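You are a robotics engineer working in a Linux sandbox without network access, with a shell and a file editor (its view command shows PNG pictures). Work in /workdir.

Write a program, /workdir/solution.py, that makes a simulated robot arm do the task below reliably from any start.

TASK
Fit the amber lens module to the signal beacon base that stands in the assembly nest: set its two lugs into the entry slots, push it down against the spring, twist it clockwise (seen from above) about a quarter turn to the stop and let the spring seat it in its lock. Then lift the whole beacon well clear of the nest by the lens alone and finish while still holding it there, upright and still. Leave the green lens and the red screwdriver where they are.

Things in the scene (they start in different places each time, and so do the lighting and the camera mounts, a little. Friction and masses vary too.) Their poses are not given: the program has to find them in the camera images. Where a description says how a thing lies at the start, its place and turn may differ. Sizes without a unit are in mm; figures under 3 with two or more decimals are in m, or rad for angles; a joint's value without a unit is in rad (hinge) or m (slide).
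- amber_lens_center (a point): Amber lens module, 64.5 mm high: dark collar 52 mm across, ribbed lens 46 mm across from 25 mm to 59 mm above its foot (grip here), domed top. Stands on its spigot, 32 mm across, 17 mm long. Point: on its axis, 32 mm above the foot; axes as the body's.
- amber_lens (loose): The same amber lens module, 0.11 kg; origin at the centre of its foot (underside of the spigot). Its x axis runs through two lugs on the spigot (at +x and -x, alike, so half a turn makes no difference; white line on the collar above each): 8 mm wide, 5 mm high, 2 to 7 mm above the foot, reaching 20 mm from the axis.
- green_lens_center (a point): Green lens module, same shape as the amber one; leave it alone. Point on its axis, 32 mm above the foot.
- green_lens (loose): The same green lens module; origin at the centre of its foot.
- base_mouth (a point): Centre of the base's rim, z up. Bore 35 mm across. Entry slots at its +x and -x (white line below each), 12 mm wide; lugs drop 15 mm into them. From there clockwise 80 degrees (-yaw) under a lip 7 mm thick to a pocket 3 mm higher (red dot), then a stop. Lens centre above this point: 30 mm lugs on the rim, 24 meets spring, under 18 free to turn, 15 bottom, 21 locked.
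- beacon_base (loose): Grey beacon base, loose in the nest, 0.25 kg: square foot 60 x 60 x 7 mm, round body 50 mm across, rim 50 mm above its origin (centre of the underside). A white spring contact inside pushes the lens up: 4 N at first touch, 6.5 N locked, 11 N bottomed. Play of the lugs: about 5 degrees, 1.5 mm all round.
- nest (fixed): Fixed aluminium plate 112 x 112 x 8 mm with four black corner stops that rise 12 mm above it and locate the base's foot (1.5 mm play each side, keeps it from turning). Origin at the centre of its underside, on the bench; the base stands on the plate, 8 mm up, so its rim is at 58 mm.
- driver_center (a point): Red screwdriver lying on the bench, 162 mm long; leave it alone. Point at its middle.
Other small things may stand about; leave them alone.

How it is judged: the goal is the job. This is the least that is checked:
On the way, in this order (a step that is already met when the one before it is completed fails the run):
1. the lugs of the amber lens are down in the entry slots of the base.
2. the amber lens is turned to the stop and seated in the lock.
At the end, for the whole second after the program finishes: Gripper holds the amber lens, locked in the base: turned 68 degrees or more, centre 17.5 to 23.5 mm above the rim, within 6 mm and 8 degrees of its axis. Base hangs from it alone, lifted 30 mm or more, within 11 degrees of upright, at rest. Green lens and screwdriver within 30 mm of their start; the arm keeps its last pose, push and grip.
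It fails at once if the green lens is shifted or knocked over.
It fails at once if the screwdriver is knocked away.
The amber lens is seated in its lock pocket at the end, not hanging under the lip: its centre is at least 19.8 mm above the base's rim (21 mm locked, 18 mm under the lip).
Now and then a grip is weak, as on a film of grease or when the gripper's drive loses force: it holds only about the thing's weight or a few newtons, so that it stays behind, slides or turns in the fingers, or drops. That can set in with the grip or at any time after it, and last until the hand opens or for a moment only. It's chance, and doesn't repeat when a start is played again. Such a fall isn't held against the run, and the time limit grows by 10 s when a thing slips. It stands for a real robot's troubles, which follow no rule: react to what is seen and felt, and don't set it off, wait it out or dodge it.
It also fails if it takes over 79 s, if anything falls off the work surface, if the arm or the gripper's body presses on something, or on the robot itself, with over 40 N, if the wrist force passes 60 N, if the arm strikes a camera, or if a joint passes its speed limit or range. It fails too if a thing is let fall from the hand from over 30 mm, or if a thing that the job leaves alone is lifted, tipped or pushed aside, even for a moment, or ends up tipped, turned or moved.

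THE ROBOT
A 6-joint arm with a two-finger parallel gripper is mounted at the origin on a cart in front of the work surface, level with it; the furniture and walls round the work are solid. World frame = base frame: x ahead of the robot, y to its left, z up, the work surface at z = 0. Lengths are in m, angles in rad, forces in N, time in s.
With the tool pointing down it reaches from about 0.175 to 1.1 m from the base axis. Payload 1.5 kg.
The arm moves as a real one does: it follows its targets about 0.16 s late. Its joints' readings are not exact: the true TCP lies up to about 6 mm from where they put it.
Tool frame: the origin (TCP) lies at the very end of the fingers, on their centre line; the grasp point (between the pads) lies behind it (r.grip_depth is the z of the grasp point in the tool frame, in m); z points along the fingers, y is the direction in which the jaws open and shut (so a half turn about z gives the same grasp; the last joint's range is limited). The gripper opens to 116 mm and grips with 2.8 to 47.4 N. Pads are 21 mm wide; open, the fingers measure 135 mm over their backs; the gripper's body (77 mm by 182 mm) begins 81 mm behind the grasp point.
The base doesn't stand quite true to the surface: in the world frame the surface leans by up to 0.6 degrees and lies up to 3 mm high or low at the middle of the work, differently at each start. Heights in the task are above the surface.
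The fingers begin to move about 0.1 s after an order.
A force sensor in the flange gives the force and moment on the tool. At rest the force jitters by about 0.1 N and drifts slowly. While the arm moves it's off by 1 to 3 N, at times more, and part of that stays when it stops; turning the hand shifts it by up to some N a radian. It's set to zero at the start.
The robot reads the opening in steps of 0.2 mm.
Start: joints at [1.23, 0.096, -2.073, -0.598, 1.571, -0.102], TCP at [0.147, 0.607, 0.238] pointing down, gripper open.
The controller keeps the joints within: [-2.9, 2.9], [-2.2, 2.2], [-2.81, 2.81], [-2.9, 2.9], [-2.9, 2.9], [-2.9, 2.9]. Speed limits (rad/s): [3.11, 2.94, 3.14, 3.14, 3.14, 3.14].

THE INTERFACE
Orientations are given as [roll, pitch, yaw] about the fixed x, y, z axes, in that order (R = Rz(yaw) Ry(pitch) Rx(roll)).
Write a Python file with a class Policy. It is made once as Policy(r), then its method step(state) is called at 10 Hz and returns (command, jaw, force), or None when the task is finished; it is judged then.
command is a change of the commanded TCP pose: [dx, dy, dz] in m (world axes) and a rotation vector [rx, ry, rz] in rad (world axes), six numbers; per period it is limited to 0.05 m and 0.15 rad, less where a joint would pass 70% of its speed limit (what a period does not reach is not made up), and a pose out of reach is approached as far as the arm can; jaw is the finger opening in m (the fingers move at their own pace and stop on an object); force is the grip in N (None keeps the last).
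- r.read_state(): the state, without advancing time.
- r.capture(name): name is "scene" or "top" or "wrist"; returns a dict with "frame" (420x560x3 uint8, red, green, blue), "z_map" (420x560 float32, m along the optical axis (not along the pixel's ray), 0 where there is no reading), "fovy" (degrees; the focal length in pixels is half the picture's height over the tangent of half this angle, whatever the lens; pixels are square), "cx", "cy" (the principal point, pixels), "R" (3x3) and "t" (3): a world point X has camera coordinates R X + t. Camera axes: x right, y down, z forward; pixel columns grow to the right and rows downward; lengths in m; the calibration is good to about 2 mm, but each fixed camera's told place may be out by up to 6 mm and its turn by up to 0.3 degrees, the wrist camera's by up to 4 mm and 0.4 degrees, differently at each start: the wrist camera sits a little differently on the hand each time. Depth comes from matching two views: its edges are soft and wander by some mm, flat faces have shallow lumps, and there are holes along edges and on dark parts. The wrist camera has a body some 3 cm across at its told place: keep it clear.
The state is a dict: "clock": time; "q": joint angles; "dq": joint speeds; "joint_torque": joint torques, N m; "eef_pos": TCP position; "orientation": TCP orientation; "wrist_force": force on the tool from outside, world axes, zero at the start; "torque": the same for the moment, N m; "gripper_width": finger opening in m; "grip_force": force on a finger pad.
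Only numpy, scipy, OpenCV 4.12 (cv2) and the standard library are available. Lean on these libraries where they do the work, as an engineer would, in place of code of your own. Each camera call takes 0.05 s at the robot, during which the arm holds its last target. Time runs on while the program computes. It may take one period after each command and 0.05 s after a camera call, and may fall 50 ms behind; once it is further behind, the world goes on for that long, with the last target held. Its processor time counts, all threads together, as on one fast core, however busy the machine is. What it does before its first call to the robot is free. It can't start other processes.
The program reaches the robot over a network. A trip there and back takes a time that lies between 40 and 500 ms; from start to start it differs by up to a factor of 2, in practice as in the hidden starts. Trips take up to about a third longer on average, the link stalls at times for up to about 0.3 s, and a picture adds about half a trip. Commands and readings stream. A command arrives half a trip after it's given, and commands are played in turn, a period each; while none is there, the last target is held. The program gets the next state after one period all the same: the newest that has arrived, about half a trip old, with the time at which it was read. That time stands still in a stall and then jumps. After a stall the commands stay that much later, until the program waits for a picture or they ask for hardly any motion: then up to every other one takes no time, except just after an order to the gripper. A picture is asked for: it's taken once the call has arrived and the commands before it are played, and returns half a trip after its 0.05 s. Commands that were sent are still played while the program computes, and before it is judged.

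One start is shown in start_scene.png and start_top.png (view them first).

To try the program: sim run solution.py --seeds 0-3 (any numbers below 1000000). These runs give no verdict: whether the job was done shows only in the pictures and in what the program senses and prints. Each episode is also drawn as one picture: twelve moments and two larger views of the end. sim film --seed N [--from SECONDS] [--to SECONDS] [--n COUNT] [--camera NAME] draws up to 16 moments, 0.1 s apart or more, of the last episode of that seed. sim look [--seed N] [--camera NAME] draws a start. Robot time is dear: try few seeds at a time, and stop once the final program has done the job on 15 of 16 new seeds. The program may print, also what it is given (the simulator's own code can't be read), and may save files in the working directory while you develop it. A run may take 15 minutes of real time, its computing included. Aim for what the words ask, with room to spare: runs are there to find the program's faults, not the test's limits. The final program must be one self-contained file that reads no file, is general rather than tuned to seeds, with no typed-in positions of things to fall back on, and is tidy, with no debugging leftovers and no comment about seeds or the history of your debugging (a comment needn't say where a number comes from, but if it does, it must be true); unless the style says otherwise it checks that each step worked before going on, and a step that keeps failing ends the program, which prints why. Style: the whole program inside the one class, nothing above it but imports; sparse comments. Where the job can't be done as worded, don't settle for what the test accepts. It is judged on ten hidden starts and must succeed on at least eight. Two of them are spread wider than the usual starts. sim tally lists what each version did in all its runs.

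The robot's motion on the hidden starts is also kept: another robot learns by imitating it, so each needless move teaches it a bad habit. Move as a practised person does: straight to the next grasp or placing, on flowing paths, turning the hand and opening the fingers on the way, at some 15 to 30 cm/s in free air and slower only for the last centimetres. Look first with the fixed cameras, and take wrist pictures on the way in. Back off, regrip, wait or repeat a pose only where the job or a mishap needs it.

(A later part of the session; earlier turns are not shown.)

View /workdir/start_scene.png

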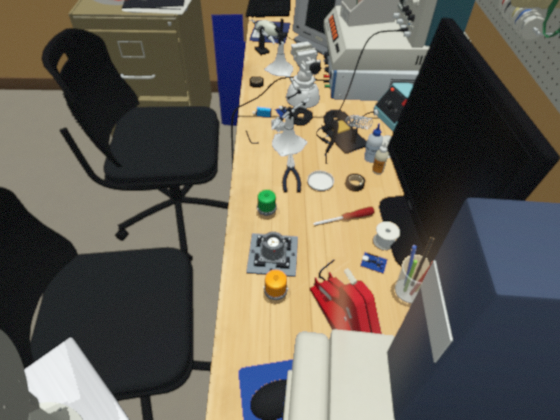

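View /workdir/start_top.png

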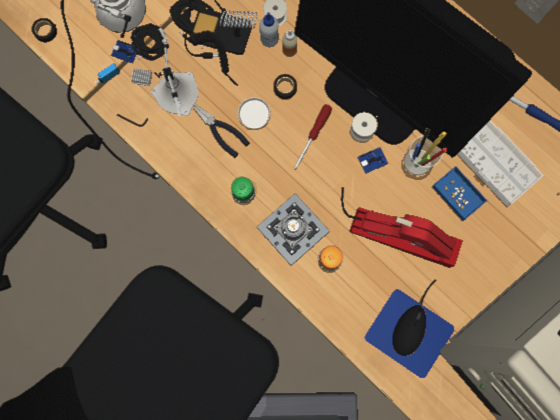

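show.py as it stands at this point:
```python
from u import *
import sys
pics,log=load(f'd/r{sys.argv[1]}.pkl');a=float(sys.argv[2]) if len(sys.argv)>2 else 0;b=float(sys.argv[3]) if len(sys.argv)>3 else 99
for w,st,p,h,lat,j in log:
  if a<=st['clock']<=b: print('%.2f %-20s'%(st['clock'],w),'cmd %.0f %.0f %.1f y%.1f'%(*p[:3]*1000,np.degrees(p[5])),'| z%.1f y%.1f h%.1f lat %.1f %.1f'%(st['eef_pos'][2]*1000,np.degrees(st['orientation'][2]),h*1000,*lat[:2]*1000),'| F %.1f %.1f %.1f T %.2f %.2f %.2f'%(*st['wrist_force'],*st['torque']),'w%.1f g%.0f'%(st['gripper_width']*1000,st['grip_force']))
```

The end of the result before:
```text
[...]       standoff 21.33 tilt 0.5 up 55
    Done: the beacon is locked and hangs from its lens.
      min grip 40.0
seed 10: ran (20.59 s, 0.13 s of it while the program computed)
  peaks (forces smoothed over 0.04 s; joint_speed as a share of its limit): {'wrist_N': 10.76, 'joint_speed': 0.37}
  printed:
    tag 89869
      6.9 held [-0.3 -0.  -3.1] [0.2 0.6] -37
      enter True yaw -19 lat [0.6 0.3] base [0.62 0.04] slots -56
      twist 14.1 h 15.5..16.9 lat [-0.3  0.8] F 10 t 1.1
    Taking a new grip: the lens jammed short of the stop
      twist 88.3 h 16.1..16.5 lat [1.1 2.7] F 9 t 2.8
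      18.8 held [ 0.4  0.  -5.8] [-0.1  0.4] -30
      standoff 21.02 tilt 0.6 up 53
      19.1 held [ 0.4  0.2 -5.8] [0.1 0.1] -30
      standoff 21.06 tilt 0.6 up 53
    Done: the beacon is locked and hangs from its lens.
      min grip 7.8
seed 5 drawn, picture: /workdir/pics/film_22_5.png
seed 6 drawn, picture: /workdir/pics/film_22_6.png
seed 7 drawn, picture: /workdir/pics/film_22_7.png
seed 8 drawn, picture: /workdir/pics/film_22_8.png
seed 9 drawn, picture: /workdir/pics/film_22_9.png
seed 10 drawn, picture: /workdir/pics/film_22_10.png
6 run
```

```bash
cd /workdir; python3 show.py 89869 9.3 17.6 | sed 's/  */ /g'; python3 show.py 48823 11 14.5| sed 's/  */ /g'; python3 show.py 46700 5 9| sed 's/  */ /g' | awk 'NR%2'
```

View /workdir/pics/film_22_8.png

```text
9.38 lock/press/glide cmd 616 39 72.1 y-19.5 | z80.7 y-19.5 h23.4 lat 0.7 0.2 | F 2.7 1.3 2.8 T -0.05 0.27 0.01 w45.4 g40
9.48 lock/press/glide cmd 616 39 72.0 y-19.5 | z79.5 y-19.5 h22.1 lat 0.7 0.2 | F 2.8 1.3 3.4 T -0.05 0.27 0.01 w45.4 g40
9.58 lock/press/hold cmd 616 39 72.0 y-19.5 | z77.5 y-19.5 h20.2 lat 0.6 0.2 | F 2.9 2.4 5.2 T -0.03 0.15 -0.00 w45.4 g40
9.68 lock/press/hold cmd 616 39 72.0 y-19.5 | z75.7 y-19.5 h18.3 lat 0.6 0.2 | F 3.0 3.0 7.3 T -0.04 0.21 -0.02 w45.4 g40
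9.78 lock/press/hold cmd 616 39 72.0 y-19.5 | z74.6 y-19.5 h17.3 lat 0.6 0.1 | F 2.2 2.1 8.7 T -0.06 0.29 -0.01 w45.4 g40
9.88 lock/twist/twist/glide cmd 616 39 72.0 y-21.1 | z74.3 y-19.5 h16.9 lat 0.7 0.1 | F 1.9 2.4 9.0 T -0.06 0.34 -0.03 w45.4 g40
9.98 lock/twist/twist/glide cmd 616 39 72.0 y-25.8 | z74.2 y-19.5 h16.9 lat 0.7 0.1 | F 1.7 2.5 8.8 T -0.08 0.38 -0.03 w45.4 g40
10.08 lock/twist/twist/glide cmd 616 39 72.0 y-32.1 | z74.2 y-19.5 h16.9 lat 0.7 0.1 | F 2.8 2.6 6.8 T 0.03 0.02 -0.02 w45.7 g13
10.18 lock/twist/twist/glide cmd 616 39 72.0 y-38.4 | z74.3 y-19.7 h16.9 lat 0.7 0.1 | F 2.6 2.4 6.8 T 0.01 0.05 -0.01 w45.9 g10
10.28 lock/twist/twist/glide cmd 616 39 72.0 y-44.7 | z74.3 y-21.3 h16.9 lat 0.7 0.1 | F 3.3 2.3 7.1 T -0.07 0.06 -0.01 w45.9 g10
10.38 lock/twist/twist/glide cmd 616 39 72.0 y-51.0 | z74.2 y-25.0 h16.9 lat 0.7 0.1 | F 4.2 1.5 6.6 T -0.20 0.12 -0.01 w45.9 g10
10.48 lock/twist/twist/glide cmd 616 39 72.0 y-57.3 | z74.2 y-30.3 h16.9 lat 0.7 0.2 | F 3.6 0.4 6.0 T -0.15 0.36 0.03 w45.4 g41
10.58 lock/twist/twist/glide cmd 616 39 72.0 y-51.0 | z74.1 y-36.2 h16.8 lat 0.6 0.2 | F -2.8 1.0 8.8 T -0.24 1.81 0.43 w45.4 g41
10.68 lock/twist/twist/glide cmd 616 39 72.0 y-44.7 | z74.0 y-42.4 h16.6 lat 0.6 0.3 | F 4.3 0.4 -1.0 T -0.08 -0.22 -0.03 w45.4 g41
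10.78 lock/twist/twist/glide cmd 616 39 72.0 y-38.4 | z73.1 y-48.7 h15.8 lat -0.1 0.7 | F 4.5 1.3 0.2 T 0.08 0.10 0.02 w45.4 g41
10.88 lock/twist/twist/glide cmd 616 39 72.0 y-33.6 | z72.9 y-52.6 h15.5 lat -0.3 0.8 | F 4.6 1.0 -1.7 T 0.03 0.01 -0.00 w45.4 g41
10.98 release/hold cmd 616 39 72.0 y-33.6 | z72.8 y-50.9 h15.4 lat -0.5 0.8 | F 5.0 2.0 0.2 T -0.10 0.12 -0.09 w45.4 g41
11.08 release/hold cmd 616 39 72.0 y-33.6 | z72.8 y-46.1 h15.4 lat -0.6 0.8 | F 4.7 0.9 0.6 T -0.10 -0.01 -0.10 w45.4 g41
11.18 release/hold cmd 616 39 72.0 y-33.6 | z72.8 y-40.6 h15.4 lat -0.6 0.8 | F 4.7 0.9 1.2 T -0.08 -0.03 -0.07 w45.4 g41
11.28 release/hold cmd 616 39 72.0 y-33.6 | z72.8 y-36.4 h15.5 lat -0.5 0.8 | F 4.0 1.6 3.4 T 0.01 0.07 -0.06 w45.9 g5
11.38 release/hold cmd 616 39 72.0 y-33.6 | z72.7 y-34.5 h15.4 lat -0.6 0.6 | F 4.1 1.7 -0.4 T -0.07 0.07 -0.03 w55.6 g0
11.48 grasp/close_on/glide cmd 616 40 72.4 y-33.6 | z72.8 y-33.9 h16.8 lat -0.4 0.3 | F 4.4 1.5 0.2 T -0.06 0.09 -0.01 w68.2 g0
11.91 grasp/close_on/glide cmd 616 40 73.3 y-33.6 | z72.2 y-33.6 h16.7 lat -1.2 0.2 | F 4.2 1.8 0.3 T -0.07 0.08 -0.02 w78.1 g0
12.01 grasp/close_on/glide cmd 616 41 73.7 y-33.6 | z72.2 y-33.6 h16.7 lat -1.2 0.2 | F 4.7 2.2 0.4 T -0.06 0.08 -0.03 w78.1 g0
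12.11 grasp/close_on/hold cmd 616 41 73.7 y-33.6 | z72.1 y-33.6 h16.7 lat -1.3 0.2 | F 4.3 1.9 0.3 T -0.07 0.09 -0.03 w78.1 g0
12.21 grasp/close_on/hold cmd 616 41 73.7 y-33.6 | z72.1 y-33.6 h16.6 lat -1.3 0.2 | F 4.0 1.6 0.3 T -0.06 0.09 -0.03 w78.1 g0
12.31 grasp/close_on/hold cmd 616 41 73.7 y-33.6 | z72.1 y-33.6 h16.6 lat -1.4 0.2 | F 4.1 1.5 0.1 T -0.05 0.09 -0.03 w78.1 g0
12.41 grasp/close_on/hold cmd 616 41 73.7 y-33.6 | z72.0 y-33.6 h16.6 lat -1.4 0.2 | F 4.5 1.5 0.5 T -0.06 0.09 -0.02 w77.4 g0
12.51 grasp/close_on/hold cmd 616 41 73.7 y-33.6 | z72.6 y-33.6 h17.1 lat -1.3 0.2 | F 3.7 1.3 0.6 T -0.06 0.08 -0.02 w68.0 g0
12.61 grasp/close_on/hold cmd 616 41 73.7 y-33.6 | z73.5 y-33.6 h18.1 lat -0.9 0.2 | F 4.3 2.2 -0.2 T -0.06 0.07 -0.02 w55.3 g0
12.71 lock/press/glide cmd 616 40 73.1 y-33.6 | z74.1 y-33.6 h18.7 lat -0.7 0.2 | F 5.3 1.6 -1.5 T -0.07 -0.10 -0.04 w45.4 g40
12.81 lock/press/glide cmd 616 40 71.6 y-33.6 | z74.2 y-33.6 h18.8 lat -0.7 0.3 | F 4.8 1.9 -2.2 T -0.08 0.01 -0.02 w45.4 g40
12.91 lock/press/glide cmd 616 40 70.4 y-33.6 | z74.3 y-33.7 h18.8 lat -0.8 0.3 | F 5.2 1.7 -2.4 T -0.06 -0.05 -0.02 w45.4 g40
13.01 lock/press/glide cmd 616 40 70.1 y-33.6 | z74.3 y-33.7 h18.8 lat -0.8 0.3 | F 4.8 2.0 -2.7 T -0.05 -0.04 -0.02 w45.4 g40
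13.11 lock/press/hold cmd 616 40 70.1 y-33.6 | z74.3 y-33.7 h18.8 lat -0.8 0.6 | F 4.3 1.6 -2.5 T -0.19 0.06 -0.04 w45.4 g40
13.21 lock/press/hold cmd 616 40 70.1 y-33.6 | z74.3 y-33.7 h18.8 lat -0.8 1.1 | F 4.8 -0.3 -0.9 T -0.68 -0.06 -0.05 w45.4 g40
13.31 lock/press/hold cmd 616 40 70.1 y-33.6 | z74.4 y-33.5 h18.9 lat -0.7 1.9 | F 4.5 -0.8 -1.4 T -0.78 0.07 -0.07 w45.4 g40
13.41 lock/press/hold cmd 616 40 70.1 y-33.6 | z74.0 y-33.4 h18.5 lat -0.3 2.3 | F 3.0 -1.3 4.1 T -0.87 0.45 -0.04 w45.4 g40
13.51 lock/press/hold cmd 616 40 70.1 y-33.6 | z73.5 y-33.4 h18.0 lat 0.1 2.5 | F 2.2 -1.5 8.6 T -0.91 0.63 -0.02 w45.4 g40
13.61 lock/press/hold cmd 616 40 70.1 y-33.6 | z73.4 y-33.4 h17.9 lat 0.2 2.5 | F 2.3 -1.4 8.9 T -0.92 0.62 -0.03 w45.4 g40
13.71 lock/press/glide cmd 616 40 69.6 y-33.6 | z73.4 y-33.4 h17.9 lat 0.2 2.5 | F 2.6 -1.6 8.9 T -0.93 0.63 -0.04 w45.4 g40
13.81 lock/press/glide cmd 616 40 68.6 y-33.6 | z73.4 y-33.4 h17.9 lat 0.2 2.5 | F 2.3 -1.5 8.7 T -0.94 0.63 -0.03 w45.4 g40
13.91 lock/press/glide cmd 616 40 68.0 y-33.6 | z73.4 y-33.4 h17.9 lat 0.2 2.5 | F 2.7 -1.4 9.2 T -0.93 0.63 -0.04 w45.4 g40
14.01 lock/press/hold cmd 616 40 68.0 y-33.6 | z73.4 y-33.4 h17.9 lat 0.2 2.5 | F 2.1 -1.5 9.1 T -0.93 0.62 -0.03 w45.4 g40
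14.11 lock/press/hold cmd 616 40 68.0 y-33.6 | z73.2 y-33.4 h17.8 lat 0.3 2.5 | F 2.5 -1.1 9.2 T -0.87 0.60 -0.02 w45.4 g40
14.21 lock/press/hold cmd 616 40 68.0 y-33.6 | z72.6 y-33.4 h17.1 lat 0.5 2.5 | F 2.6 -1.5 9.5 T -0.94 0.60 -0.05 w45.4 g40
14.31 lock/twist/twist/glide cmd 616 40 68.0 y-35.2 | z71.9 y-33.4 h16.4 lat 0.5 2.5 | F 1.9 -0.7 10.4 T -0.95 0.62 -0.06 w45.4 g40
14.41 lock/twist/twist/glide cmd 616 40 68.0 y-39.9 | z71.7 y-33.4 h16.2 lat 0.5 2.7 | F 1.9 0.2 8.9 T -0.62 0.43 -0.04 w45.9 g12
14.51 lock/twist/twist/glide cmd 616 40 68.0 y-46.2 | z71.6 y-33.4 h16.1 lat 0.6 2.7 | F 2.2 0.3 9.0 T -0.63 0.44 -0.02 w45.9 g8
14.61 lock/twist/twist/glide cmd 616 40 68.0 y-52.5 | z71.6 y-33.5 h16.1 lat 0.6 2.7 | F 2.5 0.0 8.1 T -0.60 0.39 -0.03 w45.9 g8
14.71 lock/twist/twist/glide cmd 616 40 68.0 y-58.8 | z71.6 y-35.1 h16.1 lat 0.6 2.8 | F 3.1 0.6 7.9 T -0.51 0.30 -0.03 w45.9 g8
14.81 lock/twist/twist/glide cmd 616 40 68.0 y-65.1 | z71.6 y-38.9 h16.1 lat 0.6 3.0 | F 3.0 1.4 6.7 T -0.35 0.26 -0.02 w45.9 g8
14.91 lock/twist/twist/glide cmd 616 40 68.0 y-71.4 | z71.7 y-44.2 h16.2 lat 0.6 3.0 | F 4.3 0.7 7.4 T -0.31 0.28 -0.02 w45.9 g8
15.01 lock/twist/twist/glide cmd 616 40 68.0 y-77.7 | z71.7 y-50.2 h16.2 lat 0.6 3.0 | F 4.7 -0.1 8.1 T -0.32 0.21 -0.01 w45.4 g43
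15.11 lock/twist/twist/glide cmd 616 40 68.0 y-84.0 | z71.7 y-56.4 h16.2 lat 0.6 3.0 | F 6.3 0.6 8.2 T -0.21 0.12 -0.05 w45.4 g43
15.21 lock/twist/twist/glide cmd 616 40 68.0 y-90.3 | z71.7 y-62.6 h16.2 lat 0.6 3.2 | F 5.0 1.2 8.5 T -0.14 0.08 -0.06 w45.4 g43
15.31 lock/twist/twist/glide cmd 616 40 68.0 y-96.6 | z71.7 y-68.9 h16.2 lat 0.6 3.2 | F 4.9 0.6 7.7 T -0.12 0.09 -0.06 w45.4 g43
15.41 lock/twist/twist/glide cmd 616 40 68.0 y-102.1 | z71.7 y-75.2 h16.2 lat 0.6 3.2 | F 6.3 0.8 9.2 T -0.14 0.10 -0.09 w45.4 g43
15.51 lock/twist/twist/glide cmd 616 40 68.0 y-105.1 | z71.7 y-81.5 h16.2 lat 0.6 3.2 | F 6.2 0.2 8.6 T -0.10 0.11 -0.09 w45.4 g43
15.61 lock/twist/twist/glide cmd 616 40 68.0 y-105.8 | z71.7 y-87.8 h16.2 lat 0.6 3.2 | F 6.2 -1.6 8.7 T -0.12 0.10 -0.11 w45.4 g43
15.71 lock/twist/twist/creep cmd 616 40 68.0 y-106.6 | z71.7 y-94.0 h16.2 lat 0.6 3.2 | F 4.9 -1.5 9.6 T -0.11 0.10 -0.11 w45.4 g43
15.81 lock/twist/twist/creep cmd 616 40 68.0 y-107.4 | z71.7 y-99.3 h16.2 lat 0.6 3.2 | F 6.2 -2.1 7.4 T -0.11 0.11 -0.11 w45.4 g43
15.91 lock/twist/twist/creep cmd 616 40 68.0 y-108.2 | z71.7 y-102.8 h16.2 lat 0.6 3.1 | F 5.7 -2.6 8.7 T -0.08 0.10 -0.10 w45.4 g43
16.01 lock/twist/twist/creep cmd 616 40 68.0 y-108.9 | z71.7 y-104.7 h16.2 lat 0.6 3.2 | F 5.7 -2.1 9.3 T -0.08 0.10 -0.10 w45.4 g43
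16.11 lock/twist/twist/creep cmd 616 40 68.0 y-109.7 | z71.7 y-105.8 h16.2 lat 0.6 3.2 | F 6.2 -2.3 8.3 T -0.08 0.11 -0.12 w45.4 g43
16.21 lock/twist/twist/creep cmd 616 40 68.0 y-110.5 | z71.7 y-106.7 h16.2 lat 0.6 3.1 | F 6.2 -2.2 8.4 T -0.12 0.07 -0.10 w45.4 g43
16.31 lock/twist/twist/creep cmd 616 40 68.0 y-111.3 | z71.7 y-107.5 h16.2 lat 0.7 3.1 | F 5.2 -2.1 7.7 T -0.27 0.15 -0.10 w45.4 g43
16.41 lock/twist/twist/creep cmd 616 40 68.0 y-112.1 | z71.8 y-108.3 h16.3 lat 0.8 3.1 | F 6.2 -3.1 7.5 T -0.45 0.01 -0.09 w45.4 g43
16.51 lock/twist/twist/creep cmd 616 40 68.0 y-112.9 | z71.8 y-109.1 h16.3 lat 0.8 3.1 | F 6.6 -3.1 7.3 T -0.49 -0.05 -0.10 w45.4 g43
16.61 lock/twist/twist/creep cmd 616 40 68.0 y-113.6 | z71.8 y-109.9 h16.3 lat 0.9 3.1 | F 6.4 -3.1 8.1 T -0.45 -0.05 -0.08 w45.4 g43
16.71 lock/twist/twist/creep cmd 616 40 68.0 y-114.4 | z71.9 y-110.6 h16.4 lat 0.9 3.0 | F 6.5 -4.3 7.9 T -0.71 -0.19 -0.06 w45.4 g43
16.81 lock/twist/twist/creep cmd 616 40 68.0 y-115.2 | z71.9 y-111.4 h16.4 lat 1.0 3.0 | F 7.5 -5.6 7.5 T -1.00 -0.35 -0.03 w45.4 g43
16.91 lock/twist/twist/creep cmd 616 40 68.0 y-116.0 | z72.0 y-112.2 h16.5 lat 1.1 2.9 | F 8.2 -7.4 7.4 T -1.23 -0.48 0.04 w45.4 g43
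17.01 lock/twist/twist/glide cmd 616 40 68.0 y-110.4 | z72.0 y-113.0 h16.5 lat 1.1 2.7 | F 7.4 -6.7 6.8 T -1.14 -0.33 0.11 w45.4 g43
17.11 lift/glide cmd 616 40 68.9 y-110.4 | z72.0 y-113.8 h16.5 lat 1.1 2.4 | F 6.8 -7.0 6.6 T -1.26 -0.24 0.15 w45.4 g43
17.21 lift/glide cmd 616 40 71.5 y-110.4 | z72.0 y-114.6 h16.5 lat 1.1 2.2 | F 6.4 -7.1 7.0 T -1.45 -0.21 0.21 w45.4 g43
17.31 lift/glide cmd 616 40 75.0 y-110.4 | z72.0 y-114.4 h16.5 lat 1.1 2.1 | F 6.0 -7.2 6.3 T -1.29 -0.23 0.02 w45.4 g43
17.41 lift/glide cmd 616 40 78.5 y-110.4 | z72.0 y-112.1 h16.5 lat 1.1 2.2 | F 6.4 -4.2 9.0 T -0.50 0.02 -0.10 w45.4 g43
17.51 lift/glide cmd 616 40 82.0 y-110.4 | z72.0 y-110.9 h16.5 lat 1.1 2.3 | F 5.9 -2.5 7.4 T -0.29 0.14 -0.13 w45.4 g43
11.02 lock/press/hold cmd 590 59 75.0 y74.1 | z77.6 y74.1 h17.4 lat 1.0 0.3 | F -1.2 -0.1 8.6 T -0.00 0.12 -0.02 w45.4 g40
11.12 lock/press/hold cmd 590 59 75.0 y74.1 | z77.3 y74.1 h17.1 lat 1.0 0.3 | F -0.8 -0.1 8.9 T 0.00 0.17 -0.03 w45.4 g40
11.22 lock/press/hold cmd 590 59 75.0 y74.1 | z77.3 y74.1 h17.1 lat 1.0 0.3 | F -1.0 0.1 9.1 T 0.01 0.19 -0.02 w45.4 g40
11.32 lock/twist/twist/glide cmd 590 59 75.0 y72.5 | z77.3 y74.1 h17.1 lat 1.0 0.3 | F -1.1 -0.3 8.7 T -0.00 0.22 -0.02 w45.4 g40
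11.42 lock/twist/twist/glide cmd 590 59 75.0 y67.8 | z77.3 y74.1 h17.1 lat 1.0 0.3 | F -0.9 -0.3 8.7 T 0.00 0.21 -0.02 w45.4 g40
11.52 lock/twist/twist/glide cmd 590 59 75.0 y61.5 | z77.3 y74.1 h17.1 lat 1.0 0.3 | F -1.1 -0.2 8.9 T 0.01 0.21 -0.02 w45.4 g40
11.62 lock/twist/twist/glide cmd 590 59 75.0 y55.2 | z77.3 y73.7 h17.1 lat 1.0 0.3 | F -0.8 -0.4 8.9 T -0.01 0.19 -0.01 w45.4 g40
11.72 lock/twist/twist/glide cmd 590 59 75.0 y48.9 | z77.3 y71.9 h17.1 lat 1.1 0.3 | F 0.6 0.1 9.7 T -0.05 0.11 0.01 w45.4 g40
11.82 lock/twist/twist/glide cmd 590 59 75.0 y42.6 | z77.4 y68.0 h17.2 lat 1.2 0.3 | F 0.5 -0.8 9.2 T -0.05 0.09 0.01 w45.4 g40
11.92 lock/twist/twist/glide cmd 590 59 75.0 y36.3 | z77.4 y62.6 h17.2 lat 1.3 0.2 | F 1.7 -1.1 9.5 T -0.06 0.07 0.04 w45.4 g40
12.02 lock/twist/twist/glide cmd 590 59 75.0 y30.0 | z77.4 y56.6 h17.2 lat 1.4 0.1 | F 0.6 -1.3 9.5 T -0.05 0.06 0.04 w45.4 g40
12.12 lock/twist/twist/glide cmd 590 60 75.0 y23.7 | z77.5 y50.4 h17.3 lat 1.5 0.0 | F 1.0 -2.3 9.1 T -0.07 0.06 0.04 w45.4 g40
12.22 lock/twist/twist/glide cmd 590 60 75.0 y17.4 | z77.5 y44.1 h17.3 lat 1.6 -0.0 | F 1.8 -2.1 9.2 T -0.12 0.04 0.06 w45.4 g40
12.32 lock/twist/twist/glide cmd 590 60 75.0 y11.1 | z77.5 y37.8 h17.3 lat 1.6 -0.0 | F 2.7 -2.9 9.2 T -0.09 0.09 0.10 w45.4 g40
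12.42 lock/twist/twist/glide cmd 590 60 75.0 y4.8 | z77.5 y31.5 h17.3 lat 1.7 -0.0 | F 1.9 -2.9 8.8 T -0.06 0.08 0.14 w45.4 g40
12.52 lock/twist/twist/glide cmd 590 60 75.0 y-1.5 | z77.5 y25.2 h17.3 lat 1.7 -0.1 | F 3.9 -4.5 7.9 T -0.17 -0.04 0.18 w45.4 g40
12.62 lock/twist/twist/glide cmd 590 60 75.0 y-6.7 | z77.5 y18.9 h17.3 lat 1.6 -0.0 | F 3.4 -6.7 9.0 T -0.10 0.12 0.19 w45.4 g40
12.72 lock/twist/twist/glide cmd 590 60 75.0 y-9.2 | z77.4 y12.7 h17.2 lat 1.5 0.2 | F 2.3 -4.8 8.4 T -0.20 -0.07 0.21 w45.4 g40
12.82 lock/twist/twist/glide cmd 590 60 75.0 y-9.6 | z77.3 y6.4 h17.2 lat 1.3 0.3 | F 1.7 -5.8 8.9 T -0.24 -0.05 0.21 w45.4 g40
12.92 lock/twist/twist/creep cmd 590 60 75.0 y-10.4 | z77.3 y0.3 h17.2 lat 1.3 0.3 | F 2.9 -7.0 9.4 T -0.23 -0.04 0.25 w45.4 g40
13.02 lock/twist/twist/creep cmd 590 60 75.0 y-11.2 | z77.3 y-4.6 h17.2 lat 1.2 0.3 | F 3.5 -7.3 7.8 T -0.23 -0.06 0.26 w45.4 g40
13.12 lock/twist/twist/glide cmd 590 60 75.0 y-5.0 | z77.3 y-7.6 h17.2 lat 1.2 0.4 | F 3.0 -7.5 8.8 T -0.18 -0.00 0.29 w45.4 g40
13.22 lift/glide cmd 590 60 75.8 y-5.0 | z77.3 y-9.1 h17.1 lat 1.1 0.6 | F 3.2 -6.3 9.1 T -0.02 0.09 0.33 w45.4 g40
13.32 lift/glide cmd 590 60 78.5 y-5.0 | z77.2 y-10.1 h17.1 lat 1.0 0.8 | F 2.2 -7.2 8.9 T 0.09 0.16 0.36 w45.4 g40
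13.42 lift/glide cmd 590 60 82.0 y-5.0 | z77.2 y-9.5 h17.0 lat 1.0 0.8 | F 1.9 -7.3 8.4 T -0.05 0.08 0.27 w45.4 g40
13.52 lift/glide cmd 590 60 85.5 y-5.0 | z77.2 y-7.0 h17.1 lat 1.0 0.8 | F 3.2 -6.9 7.9 T -0.21 -0.05 0.27 w45.4 g40
13.62 lift/glide cmd 590 60 89.0 y-5.0 | z77.2 y-5.8 h17.1 lat 1.1 0.8 | F 3.0 -7.6 8.8 T -0.23 -0.05 0.27 w45.4 g40
13.72 lift/glide cmd 590 60 93.1 y-5.0 | z77.6 y-5.4 h17.4 lat 1.1 0.8 | F 3.1 -8.1 8.1 T -0.23 0.01 0.26 w45.4 g40
13.82 lift/glide cmd 590 60 99.9 y-5.0 | z79.7 y-5.2 h19.5 lat 0.7 0.8 | F 4.8 -6.9 7.4 T -0.22 -0.40 0.25 w45.4 g40
13.92 lift/glide cmd 590 60 110.4 y-5.0 | z81.8 y-5.2 h21.6 lat -1.0 0.9 | F 3.0 -7.7 -4.0 T -0.22 -0.12 0.28 w45.4 g40
14.02 lift/glide cmd 590 60 122.4 y-5.0 | z84.7 y-5.1 h24.5 lat -2.4 0.9 | F 4.8 -6.2 -4.7 T 0.14 -0.57 0.29 w45.4 g40
14.12 lift/glide cmd 591 60 131.8 y-5.0 | z89.8 y-5.0 h29.6 lat -2.9 1.0 | F 5.0 -5.2 -3.4 T 0.29 -0.78 0.27 w45.4 g40
14.22 lift/glide cmd 591 60 135.7 y-5.0 | z96.2 y-5.0 h36.0 lat -4.2 1.0 | F 2.4 -6.1 -2.7 T -0.12 0.04 0.24 w45.4 g40
14.32 lift/glide cmd 591 60 136.2 y-5.0 | z104.8 y-5.0 h44.6 lat -5.8 1.0 | F 2.4 -5.6 -3.7 T -0.17 -0.06 0.24 w45.4 g40
14.42 lift/hold cmd 591 60 136.2 y-5.0 | z117.6 y-5.0 h57.3 lat -3.7 1.0 | F 1.2 -6.1 -4.0 T -0.21 -0.10 0.24 w45.4 g40
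5.02 grasp/close_on/hold cmd 671 214 27.8 y-26.8 | z33.7 y-26.8 h-20.9 lat 86.4 149.0 | F -1.0 12.3 -0.1 T -0.01 -0.01 -0.09 w78.1 g0
5.22 grasp/close_on/hold cmd 671 214 27.8 y-26.8 | z29.0 y-26.8 h-25.7 lat 86.7 149.5 | F -0.2 12.8 0.1 T -0.02 -0.01 -0.09 w78.1 g0
5.42 grasp/close_on/hold cmd 671 214 27.8 y-26.8 | z29.5 y-26.8 h-25.1 lat 87.7 149.8 | F -0.7 12.0 -0.2 T -0.01 -0.01 -0.09 w61.6 g0
5.62 insert/glide cmd 671 214 29.0 y-26.8 | z29.5 y-26.8 h-25.1 lat 87.7 149.8 | F -0.2 13.0 -0.3 T 0.00 -0.00 -0.10 w45.4 g40
5.82 insert/glide cmd 671 214 44.0 y-26.8 | z29.1 y-26.8 h-25.5 lat 87.7 149.9 | F -0.4 12.9 -0.0 T 0.06 -0.09 -0.09 w45.9 g8
6.03 insert/glide cmd 671 214 72.8 y-26.8 | z28.9 y-26.8 h-25.7 lat 87.7 149.9 | F -0.6 12.1 0.3 T 0.06 -0.07 -0.09 w45.9 g7
6.22 insert/glide cmd 667 210 98.7 y-25.6 | z33.5 y-26.8 h-21.1 lat 86.6 149.6 | F -1.6 12.9 -2.0 T -0.02 -0.03 -0.10 w45.9 g7
6.42 insert/glide cmd 645 191 108.8 y-20.1 | z62.4 y-26.8 h7.7 lat 87.3 149.8 | F -0.6 12.5 -0.2 T -0.03 -0.02 -0.09 w42.1 g0
6.62 release/hold cmd 645 191 108.8 y-20.1 | z91.9 y-26.1 h37.3 lat 86.9 149.7 | F 0.3 15.2 -0.1 T -0.01 -0.03 -0.10 w34.2 g0
6.82 release/hold cmd 645 191 108.8 y-20.1 | z111.2 y-22.1 h56.5 lat 74.7 140.5 | F -1.3 12.2 0.2 T -0.04 -0.02 -0.10 w34.0 g0
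7.03 release/hold cmd 645 191 108.8 y-20.1 | z112.2 y-20.1 h57.6 lat 62.4 130.0 | F -1.1 13.1 -0.4 T -0.03 -0.01 -0.11 w51.3 g0
7.22 locate/hover/glide cmd 646 192 108.0 y-20.1 | z111.3 y-20.0 h55.5 lat 61.9 127.6 | F -2.0 12.3 -0.3 T -0.03 -0.01 -0.10 w74.9 g0
7.82 locate/hover/glide cmd 659 204 100.1 y-20.1 | z110.1 y-20.1 h55.4 lat 60.8 126.2 | F -1.3 12.1 0.4 T -0.01 -0.02 -0.10 w78.1 g0
8.03 locate/hover/glide cmd 670 214 93.4 y-20.1 | z109.5 y-20.1 h54.9 lat 60.7 126.1 | F -1.3 12.4 0.7 T -0.01 -0.02 -0.09 w78.1 g0
8.22 grasp/close_on/glide cmd 671 215 89.2 y-20.1 | z101.2 y-20.3 h38.5 lat 66.7 129.9 | F -2.6 10.7 -0.2 T -0.05 -0.01 -0.10 w78.1 g0
8.82 grasp/close_on/glide cmd 671 214 64.2 y-20.1 | z93.4 y-20.1 h38.8 lat 86.4 149.9 | F -1.4 12.2 -0.1 T -0.02 -0.02 -0.10 w78.1 g0
```

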